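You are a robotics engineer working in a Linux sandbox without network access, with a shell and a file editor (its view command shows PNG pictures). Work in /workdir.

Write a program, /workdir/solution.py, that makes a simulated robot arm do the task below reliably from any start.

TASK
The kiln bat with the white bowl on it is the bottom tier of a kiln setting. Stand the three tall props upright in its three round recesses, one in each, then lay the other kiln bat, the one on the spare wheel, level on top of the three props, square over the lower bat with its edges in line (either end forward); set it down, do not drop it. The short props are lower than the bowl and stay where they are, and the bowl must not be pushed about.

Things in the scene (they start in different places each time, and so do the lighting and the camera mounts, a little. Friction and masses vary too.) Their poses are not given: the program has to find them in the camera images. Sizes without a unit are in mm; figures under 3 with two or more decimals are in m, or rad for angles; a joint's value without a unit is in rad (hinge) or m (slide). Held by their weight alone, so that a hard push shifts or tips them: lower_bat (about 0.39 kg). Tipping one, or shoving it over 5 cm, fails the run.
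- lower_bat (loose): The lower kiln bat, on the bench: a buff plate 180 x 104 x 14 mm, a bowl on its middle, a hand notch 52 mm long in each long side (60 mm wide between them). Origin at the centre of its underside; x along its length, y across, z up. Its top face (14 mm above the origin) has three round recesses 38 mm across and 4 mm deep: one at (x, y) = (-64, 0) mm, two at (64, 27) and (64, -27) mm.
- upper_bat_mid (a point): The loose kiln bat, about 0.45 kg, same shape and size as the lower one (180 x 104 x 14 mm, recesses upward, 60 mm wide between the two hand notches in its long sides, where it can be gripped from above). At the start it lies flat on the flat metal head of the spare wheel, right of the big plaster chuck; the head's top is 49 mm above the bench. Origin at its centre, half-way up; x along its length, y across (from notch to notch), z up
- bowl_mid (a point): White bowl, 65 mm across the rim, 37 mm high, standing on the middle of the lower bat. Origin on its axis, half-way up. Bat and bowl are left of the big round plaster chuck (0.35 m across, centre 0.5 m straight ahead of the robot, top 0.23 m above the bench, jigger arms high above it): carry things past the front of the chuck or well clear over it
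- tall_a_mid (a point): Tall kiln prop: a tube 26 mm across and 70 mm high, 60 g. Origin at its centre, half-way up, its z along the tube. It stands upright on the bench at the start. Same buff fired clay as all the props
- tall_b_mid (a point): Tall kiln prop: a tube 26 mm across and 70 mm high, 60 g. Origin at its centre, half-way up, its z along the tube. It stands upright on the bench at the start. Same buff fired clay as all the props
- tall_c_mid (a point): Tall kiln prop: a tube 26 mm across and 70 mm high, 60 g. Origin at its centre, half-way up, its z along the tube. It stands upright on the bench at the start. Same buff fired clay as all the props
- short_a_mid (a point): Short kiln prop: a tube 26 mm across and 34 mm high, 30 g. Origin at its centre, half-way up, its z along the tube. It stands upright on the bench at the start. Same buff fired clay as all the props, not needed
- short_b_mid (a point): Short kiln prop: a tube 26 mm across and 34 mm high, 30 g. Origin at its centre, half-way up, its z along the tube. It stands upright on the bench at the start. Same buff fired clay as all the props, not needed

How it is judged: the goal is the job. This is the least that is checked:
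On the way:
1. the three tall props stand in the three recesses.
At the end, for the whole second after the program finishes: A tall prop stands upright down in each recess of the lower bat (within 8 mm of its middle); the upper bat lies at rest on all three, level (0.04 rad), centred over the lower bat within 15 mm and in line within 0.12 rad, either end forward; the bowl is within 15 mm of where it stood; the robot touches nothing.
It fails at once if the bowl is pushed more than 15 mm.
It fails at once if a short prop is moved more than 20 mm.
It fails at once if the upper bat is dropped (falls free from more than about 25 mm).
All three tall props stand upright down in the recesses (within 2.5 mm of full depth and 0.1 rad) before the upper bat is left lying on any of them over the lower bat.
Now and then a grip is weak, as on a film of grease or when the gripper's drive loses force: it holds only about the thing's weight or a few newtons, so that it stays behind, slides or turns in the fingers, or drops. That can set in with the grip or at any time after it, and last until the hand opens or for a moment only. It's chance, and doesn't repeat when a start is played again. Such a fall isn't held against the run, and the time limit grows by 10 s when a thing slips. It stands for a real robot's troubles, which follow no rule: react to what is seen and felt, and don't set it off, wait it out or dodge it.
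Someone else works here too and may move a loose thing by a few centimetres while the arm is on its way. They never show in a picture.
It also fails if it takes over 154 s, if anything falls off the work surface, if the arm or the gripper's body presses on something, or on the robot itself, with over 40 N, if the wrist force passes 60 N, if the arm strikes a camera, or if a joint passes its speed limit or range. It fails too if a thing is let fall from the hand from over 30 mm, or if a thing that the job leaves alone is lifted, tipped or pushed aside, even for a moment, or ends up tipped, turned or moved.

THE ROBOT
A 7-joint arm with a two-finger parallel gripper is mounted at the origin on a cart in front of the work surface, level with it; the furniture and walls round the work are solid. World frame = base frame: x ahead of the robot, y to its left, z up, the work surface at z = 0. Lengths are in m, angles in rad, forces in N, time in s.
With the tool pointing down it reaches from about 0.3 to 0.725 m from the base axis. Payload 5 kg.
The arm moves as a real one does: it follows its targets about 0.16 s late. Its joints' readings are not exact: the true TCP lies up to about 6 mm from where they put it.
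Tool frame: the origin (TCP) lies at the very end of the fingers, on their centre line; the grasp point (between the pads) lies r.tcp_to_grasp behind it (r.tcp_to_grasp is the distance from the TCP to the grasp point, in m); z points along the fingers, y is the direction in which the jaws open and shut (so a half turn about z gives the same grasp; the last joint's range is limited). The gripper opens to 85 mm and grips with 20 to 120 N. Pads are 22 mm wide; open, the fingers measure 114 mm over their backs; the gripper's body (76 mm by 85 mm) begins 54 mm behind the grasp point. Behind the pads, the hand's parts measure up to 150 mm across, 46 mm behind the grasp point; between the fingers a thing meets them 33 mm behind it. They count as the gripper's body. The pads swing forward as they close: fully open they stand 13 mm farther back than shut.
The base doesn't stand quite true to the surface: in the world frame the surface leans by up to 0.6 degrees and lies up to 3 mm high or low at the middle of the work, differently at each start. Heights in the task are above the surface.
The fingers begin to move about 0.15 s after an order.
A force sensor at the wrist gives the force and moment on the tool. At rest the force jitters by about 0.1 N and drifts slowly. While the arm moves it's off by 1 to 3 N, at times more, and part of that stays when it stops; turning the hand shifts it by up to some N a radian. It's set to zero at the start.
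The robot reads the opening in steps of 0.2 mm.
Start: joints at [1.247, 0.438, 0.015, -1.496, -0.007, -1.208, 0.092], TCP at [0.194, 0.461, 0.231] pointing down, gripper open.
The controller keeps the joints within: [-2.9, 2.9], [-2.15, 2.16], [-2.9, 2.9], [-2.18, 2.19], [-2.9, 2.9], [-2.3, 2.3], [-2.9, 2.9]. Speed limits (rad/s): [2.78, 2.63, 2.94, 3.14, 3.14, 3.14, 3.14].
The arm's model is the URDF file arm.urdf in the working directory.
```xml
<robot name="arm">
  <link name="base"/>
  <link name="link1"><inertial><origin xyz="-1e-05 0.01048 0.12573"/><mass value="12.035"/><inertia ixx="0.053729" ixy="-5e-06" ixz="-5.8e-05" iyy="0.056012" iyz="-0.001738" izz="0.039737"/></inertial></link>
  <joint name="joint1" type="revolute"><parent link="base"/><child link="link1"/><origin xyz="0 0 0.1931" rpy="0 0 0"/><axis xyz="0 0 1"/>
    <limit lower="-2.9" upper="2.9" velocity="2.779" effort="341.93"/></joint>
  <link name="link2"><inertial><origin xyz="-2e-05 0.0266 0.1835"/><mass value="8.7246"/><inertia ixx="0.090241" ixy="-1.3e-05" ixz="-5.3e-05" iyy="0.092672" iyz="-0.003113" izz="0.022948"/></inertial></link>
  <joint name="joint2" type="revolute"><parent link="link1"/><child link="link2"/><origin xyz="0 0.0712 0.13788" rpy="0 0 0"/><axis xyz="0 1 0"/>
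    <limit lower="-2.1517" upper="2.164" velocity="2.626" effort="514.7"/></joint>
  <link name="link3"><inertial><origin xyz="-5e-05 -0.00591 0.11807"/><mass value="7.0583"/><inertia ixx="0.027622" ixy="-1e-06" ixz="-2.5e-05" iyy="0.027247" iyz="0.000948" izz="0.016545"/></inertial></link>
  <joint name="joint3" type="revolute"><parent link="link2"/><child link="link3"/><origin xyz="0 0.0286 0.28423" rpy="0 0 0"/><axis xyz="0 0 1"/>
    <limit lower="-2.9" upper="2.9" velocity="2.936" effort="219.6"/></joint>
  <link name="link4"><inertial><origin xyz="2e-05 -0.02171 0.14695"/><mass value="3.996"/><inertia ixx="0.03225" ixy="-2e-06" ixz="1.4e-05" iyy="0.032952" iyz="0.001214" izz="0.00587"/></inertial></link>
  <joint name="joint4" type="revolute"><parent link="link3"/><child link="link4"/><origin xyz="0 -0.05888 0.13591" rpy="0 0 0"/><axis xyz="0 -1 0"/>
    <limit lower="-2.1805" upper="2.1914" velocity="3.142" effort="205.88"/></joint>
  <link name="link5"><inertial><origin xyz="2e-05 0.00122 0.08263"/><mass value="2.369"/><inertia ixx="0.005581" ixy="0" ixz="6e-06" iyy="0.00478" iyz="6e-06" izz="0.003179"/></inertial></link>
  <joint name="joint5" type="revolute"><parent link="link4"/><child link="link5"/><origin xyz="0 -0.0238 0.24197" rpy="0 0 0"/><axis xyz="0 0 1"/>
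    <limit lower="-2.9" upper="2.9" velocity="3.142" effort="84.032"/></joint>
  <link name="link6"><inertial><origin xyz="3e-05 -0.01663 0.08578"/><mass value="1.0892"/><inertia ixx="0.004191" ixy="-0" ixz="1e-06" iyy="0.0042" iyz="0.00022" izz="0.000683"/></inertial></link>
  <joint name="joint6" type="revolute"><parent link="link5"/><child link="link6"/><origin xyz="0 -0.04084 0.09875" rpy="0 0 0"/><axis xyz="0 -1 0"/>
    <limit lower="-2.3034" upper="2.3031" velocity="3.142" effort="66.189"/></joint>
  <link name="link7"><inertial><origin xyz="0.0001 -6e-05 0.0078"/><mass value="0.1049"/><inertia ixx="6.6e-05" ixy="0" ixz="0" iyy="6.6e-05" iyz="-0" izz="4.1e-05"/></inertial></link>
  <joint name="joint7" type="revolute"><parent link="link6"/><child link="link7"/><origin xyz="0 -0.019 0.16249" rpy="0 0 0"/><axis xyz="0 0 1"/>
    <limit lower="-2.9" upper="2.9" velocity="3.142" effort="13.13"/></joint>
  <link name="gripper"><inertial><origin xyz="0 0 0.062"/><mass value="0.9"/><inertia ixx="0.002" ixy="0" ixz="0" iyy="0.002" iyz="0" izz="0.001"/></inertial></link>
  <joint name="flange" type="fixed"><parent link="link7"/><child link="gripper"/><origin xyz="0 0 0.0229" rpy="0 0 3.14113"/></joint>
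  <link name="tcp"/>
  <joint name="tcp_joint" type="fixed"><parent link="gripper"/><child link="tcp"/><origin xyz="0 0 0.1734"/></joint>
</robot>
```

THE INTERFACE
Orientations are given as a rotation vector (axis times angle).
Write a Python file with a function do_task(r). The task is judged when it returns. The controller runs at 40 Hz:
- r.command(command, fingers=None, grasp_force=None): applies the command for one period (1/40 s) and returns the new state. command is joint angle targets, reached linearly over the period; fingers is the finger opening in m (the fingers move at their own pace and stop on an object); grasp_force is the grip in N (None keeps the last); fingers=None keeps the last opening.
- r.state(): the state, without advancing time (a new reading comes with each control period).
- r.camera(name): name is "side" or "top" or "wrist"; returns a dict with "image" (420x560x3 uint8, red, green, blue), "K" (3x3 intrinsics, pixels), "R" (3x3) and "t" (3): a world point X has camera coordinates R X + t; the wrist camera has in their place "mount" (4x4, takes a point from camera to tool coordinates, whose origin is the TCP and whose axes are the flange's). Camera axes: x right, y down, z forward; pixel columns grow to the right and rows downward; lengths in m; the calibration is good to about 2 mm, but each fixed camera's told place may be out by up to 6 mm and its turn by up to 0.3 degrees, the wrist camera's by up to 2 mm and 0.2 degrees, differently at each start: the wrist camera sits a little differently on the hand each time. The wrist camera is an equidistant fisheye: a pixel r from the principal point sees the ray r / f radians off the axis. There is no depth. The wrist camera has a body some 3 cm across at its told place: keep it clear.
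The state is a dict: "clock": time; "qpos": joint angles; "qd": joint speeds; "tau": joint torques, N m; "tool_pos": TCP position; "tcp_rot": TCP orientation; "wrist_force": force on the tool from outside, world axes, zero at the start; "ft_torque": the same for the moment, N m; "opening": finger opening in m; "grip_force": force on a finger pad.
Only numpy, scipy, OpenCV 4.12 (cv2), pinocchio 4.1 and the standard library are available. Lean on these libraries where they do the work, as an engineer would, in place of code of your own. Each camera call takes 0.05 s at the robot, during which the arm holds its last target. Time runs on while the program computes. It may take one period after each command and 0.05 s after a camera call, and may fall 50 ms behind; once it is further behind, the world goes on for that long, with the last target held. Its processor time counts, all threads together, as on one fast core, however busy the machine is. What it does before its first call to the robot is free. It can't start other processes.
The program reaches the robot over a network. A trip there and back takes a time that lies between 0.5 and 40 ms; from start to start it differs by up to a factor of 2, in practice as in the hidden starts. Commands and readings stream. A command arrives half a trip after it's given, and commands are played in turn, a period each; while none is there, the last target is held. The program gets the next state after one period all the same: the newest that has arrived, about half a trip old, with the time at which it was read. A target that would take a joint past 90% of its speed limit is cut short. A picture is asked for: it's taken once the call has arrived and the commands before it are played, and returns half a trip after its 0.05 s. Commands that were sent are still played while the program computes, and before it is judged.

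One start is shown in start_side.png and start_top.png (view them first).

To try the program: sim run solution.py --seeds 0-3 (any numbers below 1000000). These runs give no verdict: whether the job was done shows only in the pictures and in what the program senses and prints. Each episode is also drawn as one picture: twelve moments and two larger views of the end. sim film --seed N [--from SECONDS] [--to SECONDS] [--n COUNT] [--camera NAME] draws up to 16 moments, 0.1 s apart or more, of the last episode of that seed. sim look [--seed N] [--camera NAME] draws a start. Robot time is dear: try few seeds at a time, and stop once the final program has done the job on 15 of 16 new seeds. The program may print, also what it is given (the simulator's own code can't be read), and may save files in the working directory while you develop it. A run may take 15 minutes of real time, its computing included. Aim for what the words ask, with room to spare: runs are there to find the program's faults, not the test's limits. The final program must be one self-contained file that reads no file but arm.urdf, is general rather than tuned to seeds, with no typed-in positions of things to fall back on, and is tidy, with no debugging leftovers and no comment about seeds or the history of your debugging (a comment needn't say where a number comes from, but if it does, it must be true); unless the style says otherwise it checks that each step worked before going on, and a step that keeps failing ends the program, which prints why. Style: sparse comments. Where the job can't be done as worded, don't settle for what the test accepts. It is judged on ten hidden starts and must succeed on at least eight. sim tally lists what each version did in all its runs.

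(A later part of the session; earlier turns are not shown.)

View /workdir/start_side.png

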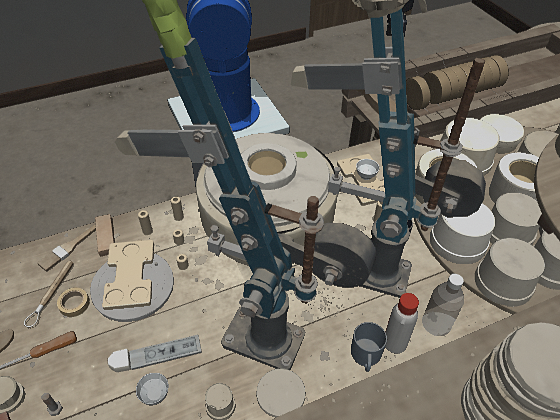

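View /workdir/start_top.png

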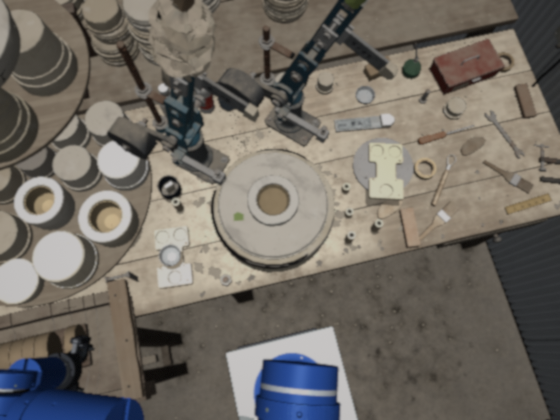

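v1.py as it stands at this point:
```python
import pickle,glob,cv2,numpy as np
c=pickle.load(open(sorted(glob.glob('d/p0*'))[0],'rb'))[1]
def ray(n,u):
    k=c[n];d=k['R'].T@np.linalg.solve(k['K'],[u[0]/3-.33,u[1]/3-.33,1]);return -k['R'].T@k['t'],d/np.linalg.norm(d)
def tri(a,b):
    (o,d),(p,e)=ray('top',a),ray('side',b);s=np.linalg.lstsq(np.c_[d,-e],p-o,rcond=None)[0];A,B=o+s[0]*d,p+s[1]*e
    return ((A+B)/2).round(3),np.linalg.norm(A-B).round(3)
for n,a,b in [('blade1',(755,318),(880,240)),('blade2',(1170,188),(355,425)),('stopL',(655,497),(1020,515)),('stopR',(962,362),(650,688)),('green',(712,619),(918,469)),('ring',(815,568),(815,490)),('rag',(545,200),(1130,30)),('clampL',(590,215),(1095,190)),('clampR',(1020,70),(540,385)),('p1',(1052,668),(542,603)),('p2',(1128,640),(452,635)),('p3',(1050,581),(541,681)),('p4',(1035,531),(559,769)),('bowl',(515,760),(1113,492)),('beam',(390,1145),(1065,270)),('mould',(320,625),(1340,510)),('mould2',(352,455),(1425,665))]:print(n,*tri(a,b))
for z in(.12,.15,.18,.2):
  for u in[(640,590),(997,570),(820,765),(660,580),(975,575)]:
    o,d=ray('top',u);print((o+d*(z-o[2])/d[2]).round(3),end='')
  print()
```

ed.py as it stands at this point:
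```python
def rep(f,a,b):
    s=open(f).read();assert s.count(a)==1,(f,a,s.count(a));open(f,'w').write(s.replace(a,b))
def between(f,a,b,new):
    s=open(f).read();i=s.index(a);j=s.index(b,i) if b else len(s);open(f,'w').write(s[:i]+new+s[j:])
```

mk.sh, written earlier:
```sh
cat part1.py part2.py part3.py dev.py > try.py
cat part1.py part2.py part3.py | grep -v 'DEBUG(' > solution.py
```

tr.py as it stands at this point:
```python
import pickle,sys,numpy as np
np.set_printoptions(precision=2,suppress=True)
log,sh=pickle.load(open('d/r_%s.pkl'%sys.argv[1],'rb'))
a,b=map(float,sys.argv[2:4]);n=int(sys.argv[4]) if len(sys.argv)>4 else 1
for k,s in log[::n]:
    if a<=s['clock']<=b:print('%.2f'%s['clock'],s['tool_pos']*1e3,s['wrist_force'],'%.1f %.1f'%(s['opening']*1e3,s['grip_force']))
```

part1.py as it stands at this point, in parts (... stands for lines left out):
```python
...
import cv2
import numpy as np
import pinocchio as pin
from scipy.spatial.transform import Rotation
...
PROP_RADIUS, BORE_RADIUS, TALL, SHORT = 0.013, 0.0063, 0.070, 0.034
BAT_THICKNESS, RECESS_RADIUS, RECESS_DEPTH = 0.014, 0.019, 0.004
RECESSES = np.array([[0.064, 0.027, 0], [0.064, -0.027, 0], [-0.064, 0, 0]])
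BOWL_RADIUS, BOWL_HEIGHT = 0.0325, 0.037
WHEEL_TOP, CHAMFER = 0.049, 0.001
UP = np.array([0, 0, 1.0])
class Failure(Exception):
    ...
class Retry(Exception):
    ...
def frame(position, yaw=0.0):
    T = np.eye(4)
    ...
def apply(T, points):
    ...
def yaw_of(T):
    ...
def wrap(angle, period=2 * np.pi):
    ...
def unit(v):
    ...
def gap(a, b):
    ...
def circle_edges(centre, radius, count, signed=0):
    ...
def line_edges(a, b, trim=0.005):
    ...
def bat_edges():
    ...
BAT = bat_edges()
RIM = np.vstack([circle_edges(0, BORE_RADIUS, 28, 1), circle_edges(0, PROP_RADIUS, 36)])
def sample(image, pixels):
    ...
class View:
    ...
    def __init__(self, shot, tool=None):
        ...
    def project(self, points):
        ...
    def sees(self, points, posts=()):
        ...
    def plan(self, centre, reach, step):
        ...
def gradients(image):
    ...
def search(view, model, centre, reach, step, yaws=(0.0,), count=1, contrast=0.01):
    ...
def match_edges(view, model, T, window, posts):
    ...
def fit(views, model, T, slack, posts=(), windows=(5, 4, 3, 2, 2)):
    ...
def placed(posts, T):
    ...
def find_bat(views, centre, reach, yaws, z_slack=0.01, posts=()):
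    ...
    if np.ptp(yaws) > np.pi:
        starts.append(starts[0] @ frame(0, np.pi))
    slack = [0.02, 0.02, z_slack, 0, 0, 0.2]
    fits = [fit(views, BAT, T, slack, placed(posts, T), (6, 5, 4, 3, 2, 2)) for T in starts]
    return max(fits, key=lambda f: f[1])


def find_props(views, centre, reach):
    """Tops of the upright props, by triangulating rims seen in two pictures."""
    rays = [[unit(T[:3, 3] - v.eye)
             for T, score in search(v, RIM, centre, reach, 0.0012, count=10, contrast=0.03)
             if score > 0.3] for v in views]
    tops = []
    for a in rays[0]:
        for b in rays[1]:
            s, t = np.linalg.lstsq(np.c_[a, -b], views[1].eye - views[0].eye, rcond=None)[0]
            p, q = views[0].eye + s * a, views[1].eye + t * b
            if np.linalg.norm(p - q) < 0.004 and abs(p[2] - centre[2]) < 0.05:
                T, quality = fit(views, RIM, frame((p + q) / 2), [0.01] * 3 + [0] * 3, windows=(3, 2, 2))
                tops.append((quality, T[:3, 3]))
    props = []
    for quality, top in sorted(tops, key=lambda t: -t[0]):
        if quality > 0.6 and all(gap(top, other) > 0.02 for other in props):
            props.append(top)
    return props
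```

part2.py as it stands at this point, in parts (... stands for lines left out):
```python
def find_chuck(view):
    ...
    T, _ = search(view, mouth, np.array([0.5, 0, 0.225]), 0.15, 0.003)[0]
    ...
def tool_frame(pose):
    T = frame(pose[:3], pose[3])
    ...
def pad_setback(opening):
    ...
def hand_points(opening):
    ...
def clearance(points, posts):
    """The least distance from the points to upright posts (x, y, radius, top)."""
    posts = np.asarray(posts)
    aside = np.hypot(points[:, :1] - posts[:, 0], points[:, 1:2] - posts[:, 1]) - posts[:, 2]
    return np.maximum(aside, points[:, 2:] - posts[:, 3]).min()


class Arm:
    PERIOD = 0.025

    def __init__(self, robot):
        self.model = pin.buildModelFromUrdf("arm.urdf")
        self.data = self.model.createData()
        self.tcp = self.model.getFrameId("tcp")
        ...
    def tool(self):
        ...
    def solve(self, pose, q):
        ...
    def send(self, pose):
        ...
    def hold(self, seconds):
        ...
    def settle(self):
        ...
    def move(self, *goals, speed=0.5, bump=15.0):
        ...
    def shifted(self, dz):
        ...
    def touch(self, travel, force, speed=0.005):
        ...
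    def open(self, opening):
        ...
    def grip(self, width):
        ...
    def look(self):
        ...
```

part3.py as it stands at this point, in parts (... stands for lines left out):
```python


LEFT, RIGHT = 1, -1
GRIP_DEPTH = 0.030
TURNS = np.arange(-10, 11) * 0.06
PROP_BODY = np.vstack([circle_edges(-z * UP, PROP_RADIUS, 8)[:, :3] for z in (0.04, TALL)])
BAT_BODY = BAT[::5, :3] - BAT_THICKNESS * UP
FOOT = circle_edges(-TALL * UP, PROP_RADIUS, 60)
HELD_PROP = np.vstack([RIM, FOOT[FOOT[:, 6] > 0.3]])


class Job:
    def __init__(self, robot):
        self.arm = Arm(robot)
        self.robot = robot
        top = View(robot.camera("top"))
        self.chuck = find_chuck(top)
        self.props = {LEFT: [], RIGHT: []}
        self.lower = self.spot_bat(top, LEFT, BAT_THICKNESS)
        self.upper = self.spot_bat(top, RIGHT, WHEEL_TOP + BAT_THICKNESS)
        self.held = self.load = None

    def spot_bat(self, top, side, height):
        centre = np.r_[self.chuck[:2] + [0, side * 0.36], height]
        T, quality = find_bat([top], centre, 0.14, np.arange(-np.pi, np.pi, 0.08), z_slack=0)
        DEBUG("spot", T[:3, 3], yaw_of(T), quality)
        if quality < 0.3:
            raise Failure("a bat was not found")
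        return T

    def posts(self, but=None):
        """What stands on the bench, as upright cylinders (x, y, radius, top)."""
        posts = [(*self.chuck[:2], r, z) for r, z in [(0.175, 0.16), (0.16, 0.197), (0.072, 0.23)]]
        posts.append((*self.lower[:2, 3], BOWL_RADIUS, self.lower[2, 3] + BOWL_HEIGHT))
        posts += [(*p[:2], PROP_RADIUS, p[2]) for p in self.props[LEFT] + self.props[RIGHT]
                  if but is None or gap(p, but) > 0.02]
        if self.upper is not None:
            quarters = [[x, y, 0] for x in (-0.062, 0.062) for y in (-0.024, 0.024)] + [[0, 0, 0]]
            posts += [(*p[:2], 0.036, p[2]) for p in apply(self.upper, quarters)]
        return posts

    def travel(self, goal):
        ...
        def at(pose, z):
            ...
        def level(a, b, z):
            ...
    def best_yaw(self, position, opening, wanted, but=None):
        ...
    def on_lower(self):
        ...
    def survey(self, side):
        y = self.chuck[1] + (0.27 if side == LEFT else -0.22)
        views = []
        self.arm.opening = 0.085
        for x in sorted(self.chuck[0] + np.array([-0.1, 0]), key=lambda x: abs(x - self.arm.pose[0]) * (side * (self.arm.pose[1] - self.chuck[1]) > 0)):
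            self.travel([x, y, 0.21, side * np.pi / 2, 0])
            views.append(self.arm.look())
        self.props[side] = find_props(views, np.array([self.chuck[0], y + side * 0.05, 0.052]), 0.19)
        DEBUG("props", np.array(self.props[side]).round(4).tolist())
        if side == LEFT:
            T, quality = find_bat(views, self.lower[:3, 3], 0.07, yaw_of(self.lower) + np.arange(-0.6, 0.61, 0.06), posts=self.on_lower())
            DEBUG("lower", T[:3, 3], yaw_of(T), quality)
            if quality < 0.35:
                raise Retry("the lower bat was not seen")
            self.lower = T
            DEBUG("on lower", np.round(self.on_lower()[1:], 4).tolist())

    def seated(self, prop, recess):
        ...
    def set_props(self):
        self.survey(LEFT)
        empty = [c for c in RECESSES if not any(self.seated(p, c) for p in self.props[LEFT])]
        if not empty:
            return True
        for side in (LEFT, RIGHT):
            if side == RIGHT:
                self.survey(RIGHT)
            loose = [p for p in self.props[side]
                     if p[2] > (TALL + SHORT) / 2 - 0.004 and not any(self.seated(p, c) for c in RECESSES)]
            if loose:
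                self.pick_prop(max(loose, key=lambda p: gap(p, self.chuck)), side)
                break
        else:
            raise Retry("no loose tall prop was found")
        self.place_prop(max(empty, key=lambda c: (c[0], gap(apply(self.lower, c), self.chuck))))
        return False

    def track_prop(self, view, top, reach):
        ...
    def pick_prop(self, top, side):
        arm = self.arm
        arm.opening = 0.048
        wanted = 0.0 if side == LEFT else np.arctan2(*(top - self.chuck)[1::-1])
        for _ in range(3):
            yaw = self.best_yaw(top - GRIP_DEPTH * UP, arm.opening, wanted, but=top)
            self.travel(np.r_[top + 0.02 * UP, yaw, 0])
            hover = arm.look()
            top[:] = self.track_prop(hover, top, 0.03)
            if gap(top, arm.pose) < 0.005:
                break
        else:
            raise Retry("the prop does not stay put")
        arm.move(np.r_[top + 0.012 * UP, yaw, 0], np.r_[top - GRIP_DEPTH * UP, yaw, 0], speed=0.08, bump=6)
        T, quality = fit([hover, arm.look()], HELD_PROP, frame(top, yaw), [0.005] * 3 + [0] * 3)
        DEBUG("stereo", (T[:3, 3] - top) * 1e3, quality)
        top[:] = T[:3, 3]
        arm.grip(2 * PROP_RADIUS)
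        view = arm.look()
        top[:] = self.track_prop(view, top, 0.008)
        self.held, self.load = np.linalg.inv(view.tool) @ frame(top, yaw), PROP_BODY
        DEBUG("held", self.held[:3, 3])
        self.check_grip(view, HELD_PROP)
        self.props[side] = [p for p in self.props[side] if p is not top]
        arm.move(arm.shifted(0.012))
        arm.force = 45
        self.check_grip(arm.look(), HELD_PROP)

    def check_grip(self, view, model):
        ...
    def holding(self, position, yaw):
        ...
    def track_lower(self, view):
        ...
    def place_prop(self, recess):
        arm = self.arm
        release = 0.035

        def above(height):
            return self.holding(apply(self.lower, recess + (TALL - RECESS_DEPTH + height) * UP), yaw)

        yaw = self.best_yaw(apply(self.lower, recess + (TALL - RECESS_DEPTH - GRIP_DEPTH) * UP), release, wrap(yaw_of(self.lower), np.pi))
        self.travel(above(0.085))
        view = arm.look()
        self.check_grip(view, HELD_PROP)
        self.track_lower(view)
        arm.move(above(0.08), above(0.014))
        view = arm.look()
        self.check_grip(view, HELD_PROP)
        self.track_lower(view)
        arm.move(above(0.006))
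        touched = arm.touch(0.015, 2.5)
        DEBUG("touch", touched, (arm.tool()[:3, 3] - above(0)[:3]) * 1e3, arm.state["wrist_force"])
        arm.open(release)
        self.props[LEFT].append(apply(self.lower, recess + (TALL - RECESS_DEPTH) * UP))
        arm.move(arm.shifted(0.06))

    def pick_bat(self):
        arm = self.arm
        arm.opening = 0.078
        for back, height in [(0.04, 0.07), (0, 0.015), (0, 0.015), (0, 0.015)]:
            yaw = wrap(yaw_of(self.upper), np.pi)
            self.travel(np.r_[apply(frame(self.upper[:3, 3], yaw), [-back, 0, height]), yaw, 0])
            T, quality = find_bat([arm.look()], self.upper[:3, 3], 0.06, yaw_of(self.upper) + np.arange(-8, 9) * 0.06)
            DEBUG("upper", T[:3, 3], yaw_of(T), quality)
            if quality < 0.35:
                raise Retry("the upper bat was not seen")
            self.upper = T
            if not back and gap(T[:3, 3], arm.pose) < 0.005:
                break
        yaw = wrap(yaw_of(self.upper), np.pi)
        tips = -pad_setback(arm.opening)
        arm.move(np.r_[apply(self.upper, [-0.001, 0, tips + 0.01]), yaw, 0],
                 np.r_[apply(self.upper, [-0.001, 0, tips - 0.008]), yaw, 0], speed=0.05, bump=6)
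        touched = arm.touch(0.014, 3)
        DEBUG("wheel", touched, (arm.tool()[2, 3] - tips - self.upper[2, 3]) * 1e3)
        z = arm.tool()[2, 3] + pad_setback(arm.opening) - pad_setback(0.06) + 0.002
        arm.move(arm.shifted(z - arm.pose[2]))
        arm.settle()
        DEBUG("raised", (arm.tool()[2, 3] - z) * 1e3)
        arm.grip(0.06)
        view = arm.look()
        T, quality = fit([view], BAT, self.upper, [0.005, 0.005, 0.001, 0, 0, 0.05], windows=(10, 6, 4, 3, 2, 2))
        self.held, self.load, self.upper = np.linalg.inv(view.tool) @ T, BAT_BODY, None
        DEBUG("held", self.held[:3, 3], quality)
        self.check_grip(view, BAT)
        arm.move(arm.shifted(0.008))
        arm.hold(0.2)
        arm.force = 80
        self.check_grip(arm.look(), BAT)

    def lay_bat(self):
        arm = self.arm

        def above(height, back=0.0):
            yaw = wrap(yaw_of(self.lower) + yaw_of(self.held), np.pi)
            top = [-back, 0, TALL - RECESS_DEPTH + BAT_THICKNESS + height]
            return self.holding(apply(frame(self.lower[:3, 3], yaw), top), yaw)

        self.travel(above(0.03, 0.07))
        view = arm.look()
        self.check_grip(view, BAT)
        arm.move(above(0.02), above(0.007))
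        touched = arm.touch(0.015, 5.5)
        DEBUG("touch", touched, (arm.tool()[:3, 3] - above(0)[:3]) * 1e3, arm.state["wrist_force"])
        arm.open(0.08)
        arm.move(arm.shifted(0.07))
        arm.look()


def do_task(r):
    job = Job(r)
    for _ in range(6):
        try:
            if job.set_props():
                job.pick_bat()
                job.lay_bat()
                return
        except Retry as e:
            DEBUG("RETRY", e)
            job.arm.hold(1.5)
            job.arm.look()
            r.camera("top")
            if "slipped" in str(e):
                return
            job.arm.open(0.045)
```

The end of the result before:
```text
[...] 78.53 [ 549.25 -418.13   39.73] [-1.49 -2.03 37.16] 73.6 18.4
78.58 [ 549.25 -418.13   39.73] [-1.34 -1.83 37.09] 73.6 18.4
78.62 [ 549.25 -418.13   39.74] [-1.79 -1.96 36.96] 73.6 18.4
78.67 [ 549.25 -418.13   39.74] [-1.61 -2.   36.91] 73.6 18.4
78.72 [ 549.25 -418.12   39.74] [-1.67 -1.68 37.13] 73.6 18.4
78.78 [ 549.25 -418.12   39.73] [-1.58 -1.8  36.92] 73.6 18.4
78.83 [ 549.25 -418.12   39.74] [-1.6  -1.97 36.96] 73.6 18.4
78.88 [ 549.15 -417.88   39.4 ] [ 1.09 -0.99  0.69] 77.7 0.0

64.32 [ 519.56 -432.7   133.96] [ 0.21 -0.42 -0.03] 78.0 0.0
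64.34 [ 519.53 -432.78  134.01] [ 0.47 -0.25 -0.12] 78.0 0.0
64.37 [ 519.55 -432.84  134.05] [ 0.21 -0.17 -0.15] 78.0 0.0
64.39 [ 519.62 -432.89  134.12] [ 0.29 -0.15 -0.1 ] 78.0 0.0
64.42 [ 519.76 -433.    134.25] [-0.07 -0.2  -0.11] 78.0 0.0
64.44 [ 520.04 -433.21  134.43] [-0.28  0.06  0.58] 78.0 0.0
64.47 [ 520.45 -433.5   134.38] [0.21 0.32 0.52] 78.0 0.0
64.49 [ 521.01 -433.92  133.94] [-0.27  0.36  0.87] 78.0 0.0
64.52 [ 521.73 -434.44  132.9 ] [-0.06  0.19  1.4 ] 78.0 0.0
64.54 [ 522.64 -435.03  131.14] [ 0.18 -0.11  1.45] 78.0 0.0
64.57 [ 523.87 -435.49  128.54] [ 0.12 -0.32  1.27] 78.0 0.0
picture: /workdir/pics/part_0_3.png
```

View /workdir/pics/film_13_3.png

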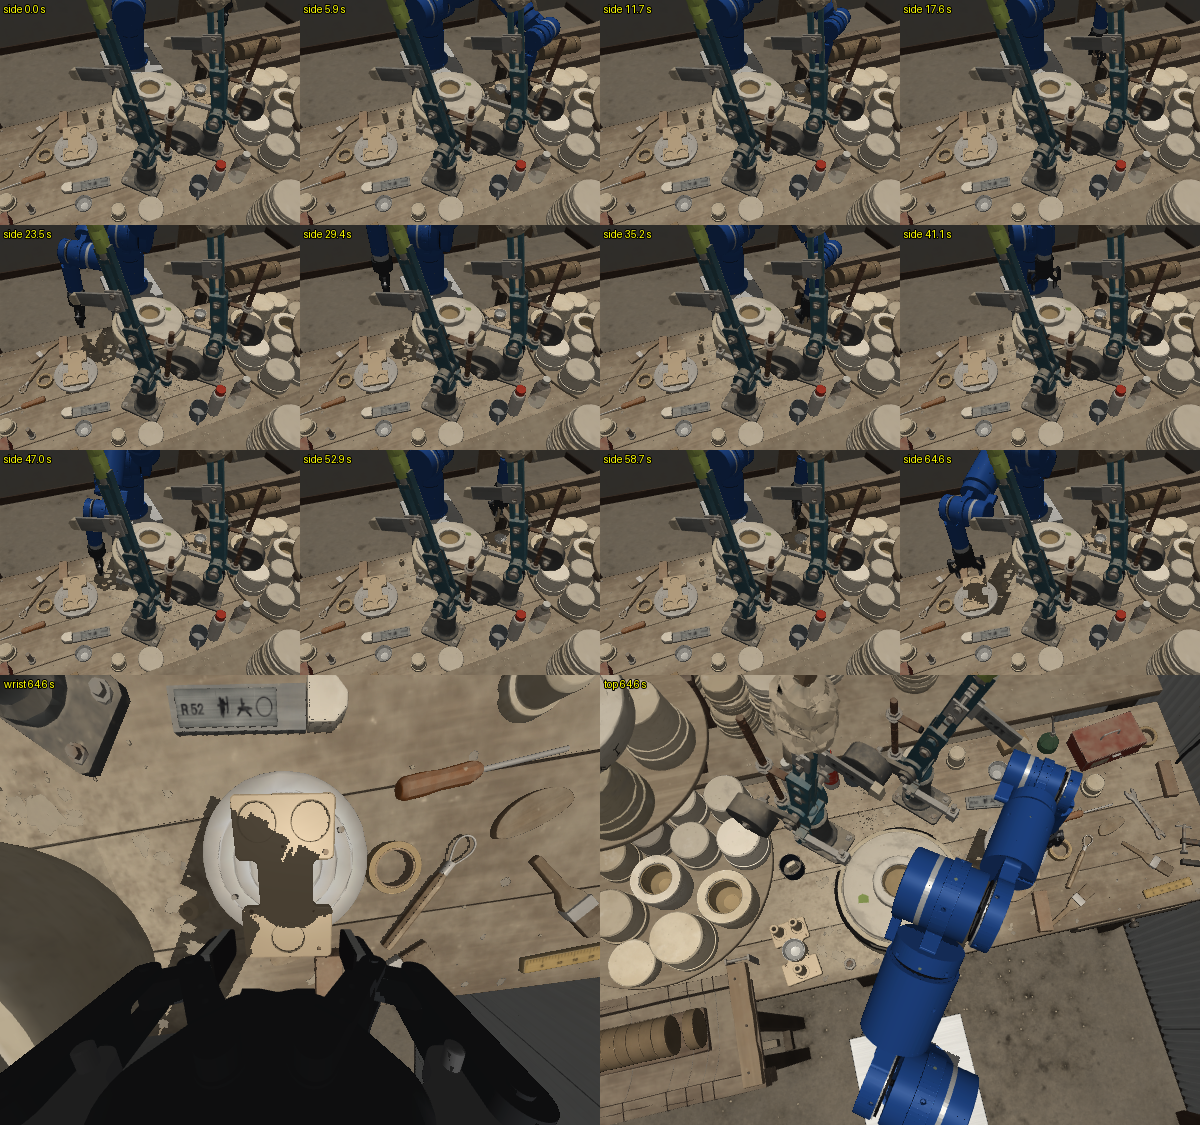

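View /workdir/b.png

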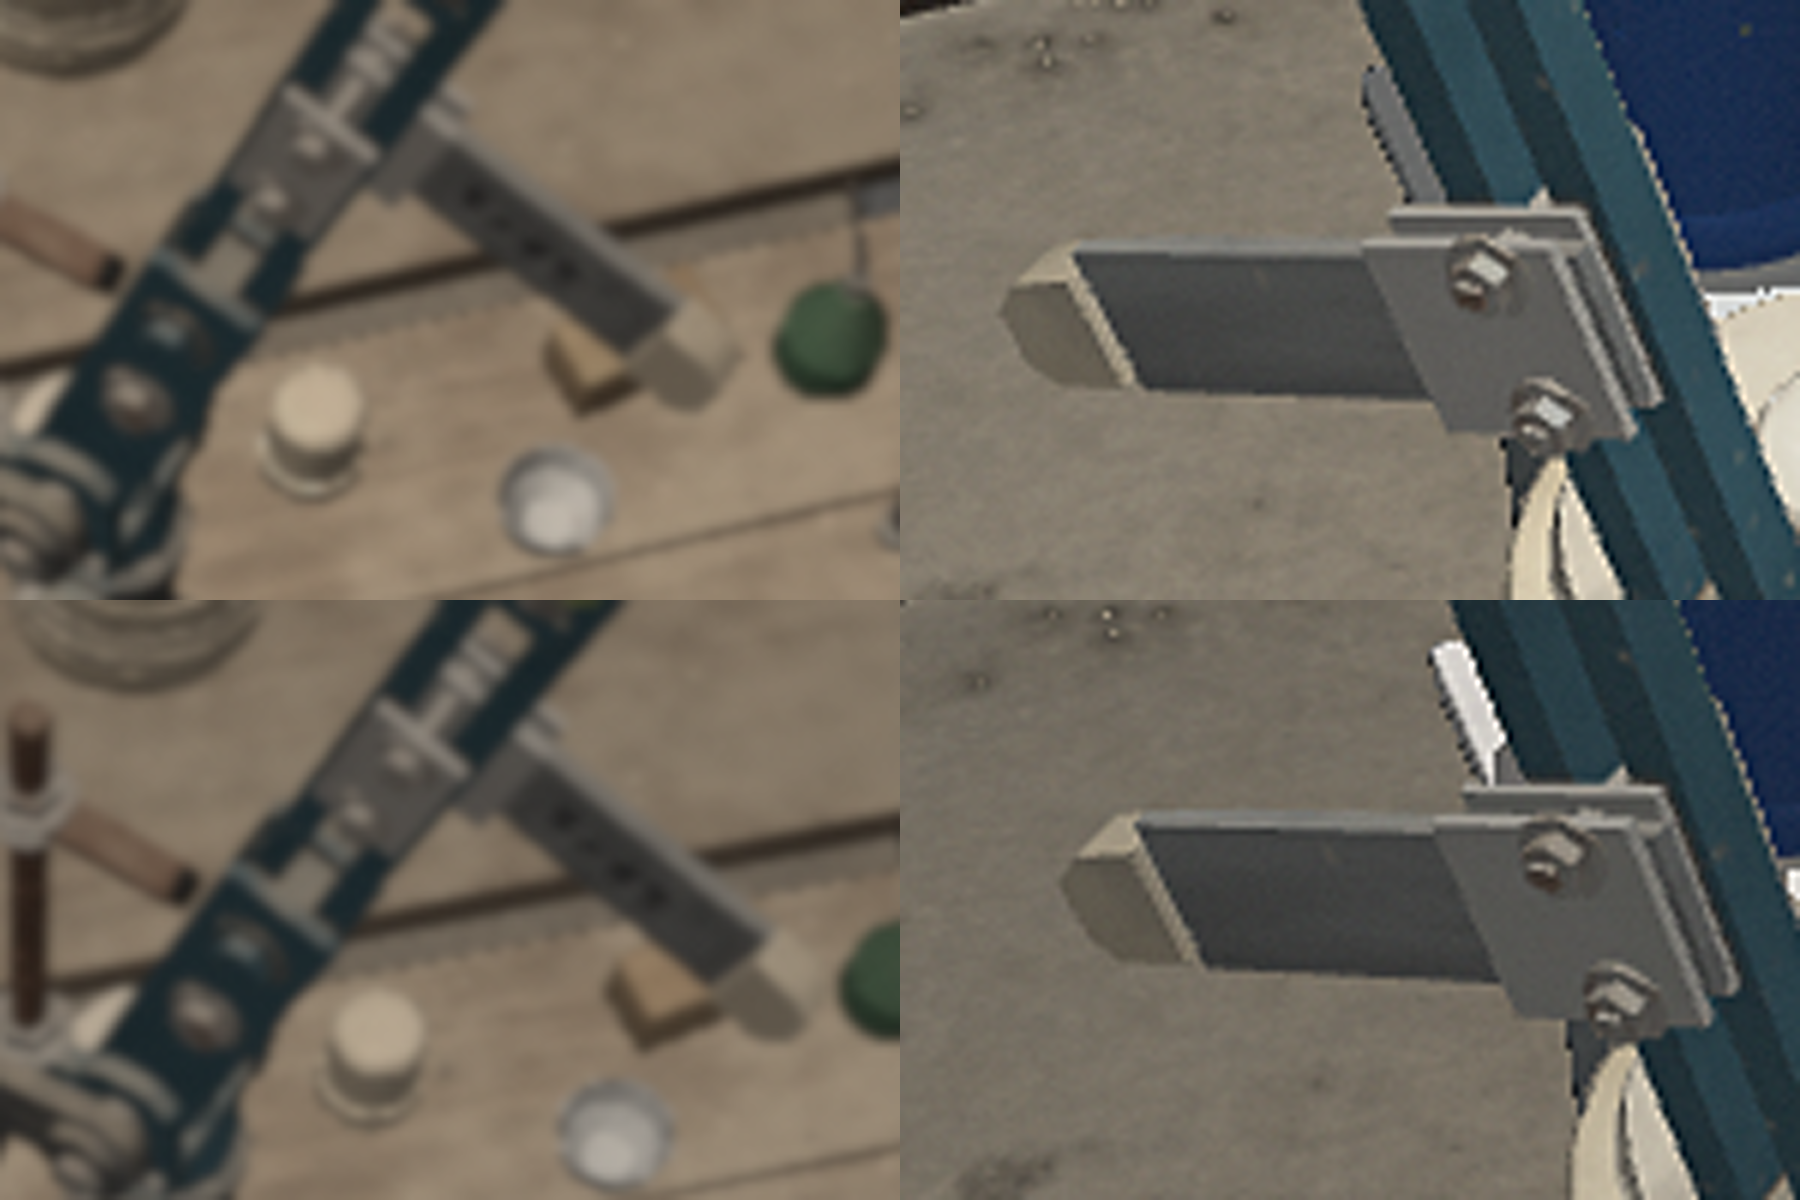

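```bash
cd /workdir; python3 tr.py 85117 78.8 80.5 4; echo; python3 tr.py 85117 13.2 14.2 2; grep -n -A16 'touched = arm.touch(0.014' part3.py; cat >> v1.py <<'E'
print()
for n,a,b in [('Lplate1',(495,262),(1235,380)),('Lplate2',(555,300),(1140,378)),('Lpivot',(575,375),(1190,610)),('Lbolt',(497,400),(1297,650)),('Lcl',(585,205),(1090,183)),('Lragbot',(520,215),(1130,45)),('Rtiplow',(810+345,205),(300+75,270+192)),('Rtip',(810+365,180),(300+50,270+157)),('Rtiptop',(810+340,145),(300+87,270+122)),('Rplate',(888,128),(765,555)),('Rplate2',(940,160),(690,550)),('Lbar',(535,440),(1170,590))]:print(n,*tri(a,b))
E
python3 v1.py | tail -13
```

```text
78.88 [ 549.15 -417.88   39.4 ] [ 1.09 -0.99  0.69] 77.7 0.0
78.97 [ 548.96 -417.73   39.34] [ 0.67 -0.91 -0.45] 78.0 0.0
79.08 [ 547.74 -416.94   39.39] [ 0.6  -1.02  0.28] 78.0 0.0
79.17 [ 547.37 -416.68   39.96] [ 0.88 -0.75  0.22] 78.0 0.0
79.28 [ 547.69 -416.9    41.85] [ 0.81 -0.87 -0.03] 78.0 0.0
79.38 [ 548.8  -417.64   44.05] [ 1.02 -1.11  0.58] 78.0 0.0
79.47 [ 549.34 -418.     45.11] [ 0.5  -0.76  0.23] 78.0 0.0
79.58 [ 549.3  -417.98   45.2 ] [ 0.87 -0.77  0.34] 78.0 0.0
79.67 [ 549.31 -417.98   45.26] [ 0.91 -0.87  0.19] 78.0 0.0
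79.78 [ 549.36 -418.02   45.33] [ 0.93 -1.07  0.15] 78.0 0.0
79.88 [ 549.38 -418.03   45.37] [ 1.04 -0.94  0.26] 78.0 0.0
79.97 [ 549.38 -418.03   45.39] [ 0.88 -0.99  0.38] 78.0 0.0
80.08 [ 549.38 -418.03   45.39] [ 0.84 -0.97  0.23] 78.0 0.0
80.17 [ 549.39 -418.04   45.41] [ 0.76 -1.12  0.16] 78.0 0.0
80.28 [ 549.39 -418.04   45.41] [ 0.81 -1.19  0.16] 78.0 0.0
80.38 [ 549.5  -417.85   45.38] [ 0.85 -1.14  0.23] 78.0 0.0
80.47 [ 549.6  -417.68   45.34] [ 0.89 -1.12  0.21] 78.0 0.0

13.20 [ 394.48 -361.27   34.9 ] [-0.8  -1.17  8.06] 25.3 21.9
13.33 [ 394.49 -361.28   34.9 ] [-0.99 -1.17  7.81] 25.3 21.9
13.38 [ 394.48 -361.27   34.9 ] [-0.8  -1.18  7.8 ] 25.3 21.9
13.43 [ 394.48 -361.28   34.9 ] [-1.08 -1.15  8.05] 25.3 21.9
13.48 [ 394.49 -361.27   34.9 ] [-0.95 -1.1   7.92] 25.3 21.9
13.53 [ 394.49 -361.27   34.9 ] [-0.76 -1.22  7.82] 25.3 21.9
13.58 [ 394.07 -360.91   35.13] [-0.1  -1.8  -1.07] 25.3 21.6
13.63 [ 392.68 -359.84   36.2 ] [-0.69 -1.6  -1.13] 24.8 44.1
13.68 [ 391.88 -359.22   37.99] [-0.15 -1.47 -0.69] 24.8 44.1
13.73 [ 391.85 -359.2    40.05] [-0.33 -1.6  -0.32] 24.8 44.1
13.78 [ 392.04 -359.34   41.92] [-0.33 -1.76 -0.13] 24.8 44.1
13.83 [ 392.37 -359.61   43.44] [-0.92 -1.98 -0.46] 24.8 44.1
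13.88 [ 393.01 -360.11   44.62] [-0.5  -2.02 -0.66] 24.8 44.1
13.93 [ 393.59 -360.56   45.38] [-0.44 -1.78 -0.23] 24.8 44.1
13.98 [ 393.91 -360.82   45.75] [-0.44 -1.86 -0.16] 24.8 44.1
14.11 [ 394.01 -360.88   45.94] [-0.47 -1.65 -0.5 ] 24.8 44.1
14.16 [ 394.01 -360.88   45.98] [-0.32 -1.77 -0.59] 24.8 44.1
226:        touched = arm.touch(0.014, 3)
227-        DEBUG("wheel", touched, (arm.tool()[2, 3] - tips - self.upper[2, 3]) * 1e3)
228-        z = arm.tool()[2, 3] + pad_setback(arm.opening) - pad_setback(0.06) + 0.002
229-        arm.move(arm.shifted(z - arm.pose[2]))
230-        arm.settle()
231-        DEBUG("raised", (arm.tool()[2, 3] - z) * 1e3)
232-        arm.grip(0.06)
233-        view = arm.look()
234-        T, quality = fit([view], BAT, self.upper, [0.005, 0.005, 0.001, 0, 0, 0.05], windows=(10, 6, 4, 3, 2, 2))
235-        self.held, self.load, self.upper = np.linalg.inv(view.tool) @ T, BAT_BODY, None
236-        DEBUG("held", self.held[:3, 3], quality)
237-        self.check_grip(view, BAT)
238-        arm.move(arm.shifted(0.008))
239-        arm.hold(0.2)
240-        arm.force = 80
241-        self.check_grip(arm.look(), BAT)
242-

Lplate1 [0.741 0.125 0.441] 0.007
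Lplate2 [0.703 0.085 0.428] 0.011
Lpivot [0.741 0.115 0.238] 0.025
Lbolt [0.763 0.2   0.184] 0.029
Lcl [0.69  0.038 0.568] 0.012
Lragbot [0.655 0.076 0.627] 0.016
Rtiplow [ 0.648 -0.379  0.462] 0.002
Rtip [ 0.649 -0.388  0.491] 0.0
Rtiptop [ 0.665 -0.366  0.52 ] 0.003
Rplate [ 0.779 -0.199  0.443] 0.003
Rplate2 [ 0.748 -0.233  0.431] 0.005
Lbar [0.694 0.153 0.203] 0.009
```

```bash
cd /workdir; sed -i "s/s\['grip_force'\]))/s['grip_force']),s['tau'][[1,3,5]] if len(sys.argv)>5 else '')/" tr.py; python3 tr.py 85117 77.2 79.6 3 t; echo;python3 tr.py 85117 13.2 13.9 3 t; echo;python3 tr.py 85117 21.8 22.8 3 t
```

```text
77.25 [ 549.51 -417.9    39.06] [ 0.45 -0.94  0.43] 78.0 0.0 [-47.86   6.45   5.04]
77.33 [ 549.5  -417.9    38.69] [ 0.52 -0.97  0.51] 78.0 0.0 [-47.81   6.45   5.03]
77.40 [ 549.51 -417.92   38.41] [0.25 0.07 7.39] 78.0 3.4 [-46.76   5.91   5.36]
77.47 [ 549.51 -417.91   38.38] [ 0.26  0.57 10.73] 78.0 5.2 [-46.05   5.81   5.66]
77.55 [ 549.51 -417.91   38.38] [ 0.23  0.51 10.67] 78.0 5.2 [-51.4    6.68   4.98]
77.62 [ 549.51 -417.92   38.38] [ 0.08  0.47 10.86] 78.0 5.2 [-56.88   7.71   4.18]
77.70 [ 549.51 -417.91   38.38] [ 0.17  0.36 10.71] 78.0 5.2 [-84.12  12.64   0.63]
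77.78 [ 549.51 -417.91   38.38] [ 0.17  0.48 10.68] 78.0 5.2 [-101.12   16.73   -3.18]
77.85 [ 549.51 -417.92   38.38] [ 0.23  0.28 10.9 ] 78.0 5.2 [-106.3    18.51   -5.24]
77.92 [ 549.47 -417.88   38.4 ] [ 4.16 -2.56  8.1 ] 78.0 3.9 [-107.97   19.27   -5.86]
78.00 [ 549.47 -417.88   38.4 ] [ 4.08 -2.42  8.37] 78.0 4.0 [-108.56   19.58   -6.29]
78.08 [ 549.47 -417.88   38.39] [ 4.2  -2.44  8.25] 78.0 4.0 [-108.78   19.71   -6.49]
78.15 [ 549.47 -417.88   38.39] [ 4.13 -2.56  8.3 ] 78.0 4.0 [-108.86   19.78   -6.56]
78.22 [ 549.43 -417.92   38.74] [ 5.26  1.24 35.18] 76.8 17.1 [-106.6    18.63   -5.83]
78.30 [ 549.3  -418.06   39.21] [ 2.71  1.11 37.57] 75.3 18.4 [-99.31  17.52  -4.92]
78.38 [ 549.27 -418.05   39.59] [-3.61 -8.22 48.79] 74.0 24.5 [-99.74  18.26  -4.5 ]
78.45 [ 549.25 -418.13   39.73] [-1.24 -1.52 36.77] 73.6 18.3 [-99.24  18.26  -4.49]
78.53 [ 549.25 -418.13   39.73] [-1.49 -2.03 37.16] 73.6 18.4 [-99.38  18.27  -4.51]
78.60 [ 549.25 -418.12   39.73] [-1.72 -1.77 36.89] 73.6 18.4 [-99.4   18.27  -4.51]
78.67 [ 549.25 -418.13   39.74] [-1.61 -2.   36.91] 73.6 18.4 [-99.38  18.27  -4.5 ]
78.75 [ 549.25 -418.12   39.73] [-1.69 -2.1  37.06] 73.6 18.4 [-99.38  18.27  -4.51]
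78.83 [ 549.25 -418.12   39.74] [-1.6  -1.97 36.96] 73.6 18.4 [-99.38  18.26  -4.51]
78.90 [ 549.14 -417.88   39.41] [ 0.8  -0.96  0.74] 78.0 0.0 [-99.39  18.26  -4.5 ]
78.97 [ 548.96 -417.73   39.34] [ 0.67 -0.91 -0.45] 78.0 0.0 [-113.23   21.43   -5.65]
79.05 [ 547.93 -417.06   39.39] [ 0.56 -1.09  0.52] 78.0 0.0 [-128.77   24.99   -4.83]
79.12 [ 547.46 -416.74   39.45] [ 0.62 -0.95  0.03] 78.0 0.0 [-139.44   28.55   -5.01]
79.20 [ 547.4  -416.71   40.37] [ 0.53 -0.99  0.13] 78.0 0.0 [-135.27   32.14   -4.99]
79.28 [ 547.69 -416.9    41.85] [ 0.81 -0.87 -0.03] 78.0 0.0 [-128.46   33.86   -4.95]
79.35 [ 548.53 -417.46   43.57] [ 0.88 -1.12  0.3 ] 78.0 0.0 [-124.56   31.15   -4.99]
79.42 [ 549.18 -417.9    44.75] [ 1.1  -1.36  0.2 ] 78.0 0.0 [-124.05   30.26   -5.01]
79.50 [ 549.36 -418.01   45.18] [ 0.74 -0.98  0.27] 78.0 0.0 [-125.87   30.94   -4.99]
79.58 [ 549.3  -417.98   45.2 ] [ 0.87 -0.77  0.34] 78.0 0.0 [-127.03   31.59   -4.98]

13.33 [ 394.49 -361.28   34.9 ] [-0.99 -1.17  7.81] 25.3 21.9 [-28.04   2.29   5.02]
13.41 [ 394.48 -361.27   34.9 ] [-0.94 -1.48  7.87] 25.3 21.9 [-35.4    2.86   4.44]
13.48 [ 394.49 -361.27   34.9 ] [-0.95 -1.1   7.92] 25.3 21.9 [-75.12   6.34   0.42]
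13.56 [ 394.46 -361.24   34.94] [ 0.25 -2.47  3.27] 25.3 21.5 [-123.82   12.07   -6.13]
13.63 [ 392.68 -359.84   36.2 ] [-0.69 -1.6  -1.13] 24.8 44.1 [-130.65   18.39   -4.85]
13.71 [ 391.81 -359.18   39.02] [-0.59 -1.88 -0.63] 24.8 44.1 [-112.08   24.17   -4.8 ]
13.78 [ 392.04 -359.34   41.92] [-0.33 -1.76 -0.13] 24.8 44.1 [-97.78  29.56  -4.95]
13.86 [ 392.68 -359.85   44.08] [-0.79 -1.84 -0.55] 24.8 44.1 [-95.25  28.39  -4.92]

21.80 [511.94 250.08  49.  ] [ 0.92 -1.01 -0.46] 24.8 44.5 [-33.2    1.4    5.03]
21.88 [512.03 250.13  48.67] [ 0.99 -1.14 -0.58] 24.8 44.5 [-33.2    1.28   4.99]
21.95 [511.8  249.97  48.22] [ 0.34 -0.86 12.14] 24.8 45.6 [-31.72   3.07   4.91]
22.02 [511.84 249.97  48.19] [-0.39 -1.52 17.19] 24.8 46.0 [-30.62   2.21   5.3 ]
22.10 [511.83 249.97  48.19] [-0.64 -1.51 17.39] 24.8 46.0 [-37.51   2.98   4.52]
22.18 [511.83 249.97  48.19] [-0.72 -1.58 17.33] 24.8 46.0 [-39.5    3.33   4.01]
22.25 [511.83 249.97  48.19] [-0.62 -1.69 17.01] 24.8 46.0 [-40.11   3.48   3.76]
22.32 [511.71 249.95  48.06] [ 0.58 -0.98 -0.15] 33.9 0.0 [-40.95   3.63   3.52]
22.40 [511.75 249.95  48.09] [ 0.79 -0.98  0.29] 34.9 0.0 [-43.5    4.09   3.02]
22.48 [511.74 249.96  48.08] [ 1.15 -1.01  0.18] 34.9 0.0 [-66.16   6.74   0.64]
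22.55 [511.48 249.81  48.15] [ 1.77 -0.47 -0.88] 34.9 0.0 [-148.31   18.6    -7.6 ]
22.62 [506.86 247.11  51.6 ] [-0.45 -2.   -2.08] 34.9 0.3 [-198.96   39.96   -5.64]
22.70 [505.37 246.24  63.27] [ 0.15 -0.98 -0.49] 34.9 0.0 [-164.04   38.12   -5.58]
22.77 [507.46 247.45  79.86] [ 0.48 -1.68  0.1 ] 34.9 0.0 [-102.87   28.08   -4.96]
```

```bash
cd /workdir; python3 - <<'E'
from ed import *
between('part1.py','def find_props',None,'''def find_props(views, centre, reach, expected=()):
    """Tops of the upright props, by triangulating rims seen in two pictures."""
    rays = [[unit(T[:3, 3] - v.eye) for T, score in search(v, RIM, centre, reach, 0.0012, count=14)
             if score > 0.3] for v in views]
    guesses = list(expected)
    for a in rays[0]:
        for b in rays[1]:
            s, t = np.linalg.lstsq(np.c_[a, -b], views[1].eye - views[0].eye, rcond=None)[0]
            p, q = views[0].eye + s * a, views[1].eye + t * b
            if np.linalg.norm(p - q) < 0.004 and abs(p[2] - centre[2]) < 0.05:
                guesses.append((p + q) / 2)
    fits = [fit(views, RIM, frame(p), [0.01] * 3 + [0] * 3, windows=(4, 3, 2, 2)) for p in guesses]
    props = []
    for T, quality in sorted(fits, key=lambda f: -f[1]):
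        if quality > 0.66 and all(gap(T[:3, 3], other) > 0.02 for other in props):
            props.append(T[:3, 3])
    DEBUG("cands", [(round(float(q), 2), *np.rint(T[:3, 3] * 1e3).astype(int).tolist()) for T, q in fits if q > 0.5 and (any(p is T[:3, 3] or (p == T[:3, 3]).all() for p in props) or all(gap(T[:3, 3], p) > .02 for p in props))])
    return props
''')
rep('part2.py','class Arm:','''def wrist_clearance(pose, points):
    """The least distance from the points to the wrist's drum, which sticks out to the left."""
    centre = apply(tool_frame(pose), [0, 0, -0.359])
    heading = np.arctan2(centre[1], centre[0]) + np.arcsin(0.043 / np.hypot(*centre[:2]))
    ahead, left, up = apply(np.linalg.inv(frame(centre, heading)), points).T
    return np.maximum(np.hypot(ahead, up) - 0.073, np.abs(left - 0.035) - 0.1).min()


class Arm:''')
rep('part2.py','    def open(','''    def lift_off(self, height):
        """Rise slowly, since the joints stick on reversing and a quick start swings the hand."""
        z = self.tool()[2, 3]
        for _ in range(40):
            self.send(self.shifted(0.0005))
            if self.tool()[2, 3] > z + 0.0015:
                break
        self.move(self.shifted(max(z + height - self.pose[2], 0)), speed=0.15)

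''')
between('part3.py','LEFT, RIGHT','class Job','''LEFT, RIGHT = 1, -1
GRIP_DEPTH = 0.030
SEATED_TOP = TALL - RECESS_DEPTH
TURNS = np.arange(-10, 11) * 0.06
PROP_BODY = np.vstack([circle_edges(-z * UP, PROP_RADIUS, 8)[:, :3] for z in (0.04, TALL)])
BAT_BODY = BAT[::5, :3] - BAT_THICKNESS * UP
FOOT = circle_edges(-TALL * UP, PROP_RADIUS, 60)
HELD_PROP = np.vstack([RIM, FOOT[FOOT[:, 6] > 0.3]])

# Keep-out zones for the workshop's fixtures, placed from the chuck's axis: (x, y, radius, top).
CHUCK = [(0, 0, 0.175, 0.16), (0, 0, 0.16, 0.197), (0, 0, 0.072, 0.23)]
FIXTURES = CHUCK + [
    (0.10, 0.47, 0.085, 0.125), (0.02, 0.625, 0.085, 0.125), (0.27, 0.415, 0.085, 0.125),  # moulds
    (0.26, 0.695, 0.35, 0.04), (0.17, 0.285, 0.036, 0.07),  # their turntable, the cup
    (0.105, 0.125, 0.025, 0.24), (0.135, 0.16, 0.025, 0.24), (0.165, 0.19, 0.025, 0.24),  # jigger stops
    (0.195, 0.22, 0.035, 0.24), (0.16, -0.18, 0.025, 0.24), (0.195, -0.145, 0.025, 0.24),
    (-0.09, 0.485, 0.04, 0.11), (-0.15, 0.485, 0.04, 0.11), (-0.21, 0.485, 0.04, 0.11),  # clay trough
    (0.075, -0.37, 0.091, WHEEL_TOP)]
JIGGERS = np.vstack([np.linspace(a, b, 8) + dz * UP for dz in (-0.025, 0, 0.025) for a, b in [
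    ((0.15, -0.32, 0.49), (0.23, -0.225, 0.52)), ((0.11, 0.005, 0.505), (0.19, 0.105, 0.54)),
    ((0.24, 0.19, 0.25), (0.155, 0.14, 0.64))]])


''')
rep('part3.py','''        self.props = {LEFT''','''        self.fixtures = (np.array(FIXTURES) + [*self.chuck[:2], 0, 0]).tolist()
        self.jiggers = JIGGERS + [*self.chuck[:2], 0]
        self.props = {LEFT''')
rep('part3.py','''        posts = [(*self.chuck[:2], r, z) for r, z in [(0.175, 0.16), (0.16, 0.197), (0.072, 0.23)]]
        posts.append((*self.lower[:2, 3], BOWL_RADIUS, self.lower[2, 3] + BOWL_HEIGHT))
''','''        posts = self.fixtures + [(*self.lower[:2, 3], BOWL_RADIUS, self.lower[2, 3] + BOWL_HEIGHT)]
''')
rep('part3.py','0.052]), 0.19)','0.052]), 0.19, self.props[side])')
rep('part3.py','''        DEBUG("props", np.array(self.props[side]).round(4).tolist())\n''','')
rep('part3.py','arm.opening = 0.048','arm.opening = 0.044')
rep('part3.py','arm.move(arm.shifted(0.012))','arm.lift_off(0.012)')
rep('part3.py','arm.move(arm.shifted(0.06))','arm.lift_off(0.05)')
rep('part3.py','''        arm.move(arm.shifted(0.008))
        arm.hold(0.2)
''','''        arm.lift_off(0.008)
''')
rep('part3.py','arm.move(arm.shifted(0.07))','arm.lift_off(0.07)')
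between('part3.py','    def pick_bat','        arm.grip(0.06)','''    def leaning(self, position, yaw):
        """A hand pose at position, leant back as far as the jiggers demand."""
        for pitch in np.arange(0, -0.4, -0.02):
            pose = np.r_[position, yaw, pitch]
            if all(wrist_clearance(pose + [0, 0, dz, 0, 0], self.jiggers) > 0.012 for dz in (0, 0.04, 0.08)):
                return pose
        raise Retry("a jigger arm is in the way")

    def pick_bat(self):
        arm = self.arm
        arm.opening = 0.078
        for back, height in [(0.04, 0.06)] + [(0, 0.012)] * 3:
            yaw = wrap(yaw_of(self.upper), np.pi)
            self.travel(self.leaning(apply(frame(self.upper[:3, 3], yaw), [-back, 0, height]), yaw))
            T, quality = find_bat([arm.look()], self.upper[:3, 3], 0.06, yaw_of(self.upper) + TURNS)
            DEBUG("upper", T[:3, 3], yaw_of(T), quality, arm.pose[4])
            if quality < 0.55:
                raise Retry("the upper bat was not seen")
            self.upper = T
            if not back and gap(T[:3, 3], arm.pose) < 0.005:
                break
        else:
            raise Retry("the upper bat does not stay put")
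        pose = np.r_[0, 0, 0, wrap(yaw_of(self.upper), np.pi), arm.pose[4]]
        depth = BAT_THICKNESS - 0.0025 - 0.011 * abs(pose[4])
        pose[:3] = apply(self.upper, [-0.001, 0, -depth]) + pad_setback(0.06) * tool_frame(pose)[:3, 2]
        arm.move(np.r_[pose[:2], arm.pose[2], pose[3:]], pose, speed=0.05, bump=6)
        arm.settle()
        DEBUG("at bat", (arm.tool()[:3, 3] - pose[:3]) * 1e3)
''')
rep('part3.py','''        arm.grip(0.06)
        view = arm.look()''','''        arm.grip(0.06)
        view = arm.look()''')
rep('part3.py','''            job.arm.open(0.045)''','''            if job.arm.held_width: job.arm.open(job.arm.held_width + 0.018)''')
E
sh mk.sh; time sim run try.py --seeds 2-9 > o.txt; cut -c1-200 o.txt | grep -E 'seed|peaks|RETRY|upper|at bat|touch|id |Error|grip 0.0[56]'
```

```text
seed 2: stopped at 0.00 s: the program stopped with an error, or used up its computing time (0.0 s)
  peaks (forces smoothed over 0.04 s; joint_speed as a share of its limit): {'wrist_N': 0.0, 'joint_speed': 0.0}
    SyntaxError: unmatched ')'
seed 3: stopped at 0.00 s: the program stopped with an error, or used up its computing time (0.0 s)
  peaks (forces smoothed over 0.04 s; joint_speed as a share of its limit): {'wrist_N': 0.0, 'joint_speed': 0.0}
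    SyntaxError: unmatched ')'
seed 4: stopped at 0.00 s: the program stopped with an error, or used up its computing time (0.0 s)
  peaks (forces smoothed over 0.04 s; joint_speed as a share of its limit): {'wrist_N': 0.0, 'joint_speed': 0.0}
    SyntaxError: unmatched ')'
seed 5: stopped at 0.00 s: the program stopped with an error, or used up its computing time (0.0 s)
  peaks (forces smoothed over 0.04 s; joint_speed as a share of its limit): {'wrist_N': 0.0, 'joint_speed': 0.0}
    SyntaxError: unmatched ')'
seed 6: stopped at 0.00 s: the program stopped with an error, or used up its computing time (0.0 s)
  peaks (forces smoothed over 0.04 s; joint_speed as a share of its limit): {'wrist_N': 0.0, 'joint_speed': 0.0}
    SyntaxError: unmatched ')'
seed 7: stopped at 0.00 s: the program stopped with an error, or used up its computing time (0.0 s)
  peaks (forces smoothed over 0.04 s; joint_speed as a share of its limit): {'wrist_N': 0.0, 'joint_speed': 0.0}
    SyntaxError: unmatched ')'
seed 8: stopped at 0.00 s: the program stopped with an error, or used up its computing time (0.0 s)
  peaks (forces smoothed over 0.04 s; joint_speed as a share of its limit): {'wrist_N': 0.0, 'joint_speed': 0.0}
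    SyntaxError: unmatched ')'
seed 9: stopped at 0.00 s: the program stopped with an error, or used up its computing time (0.0 s)
  peaks (forces smoothed over 0.04 s; joint_speed as a share of its limit): {'wrist_N': 0.0, 'joint_speed': 0.0}
    SyntaxError: unmatched ')'

real	0m3.035s
user	0m0.023s
sys	0m0.017s
```

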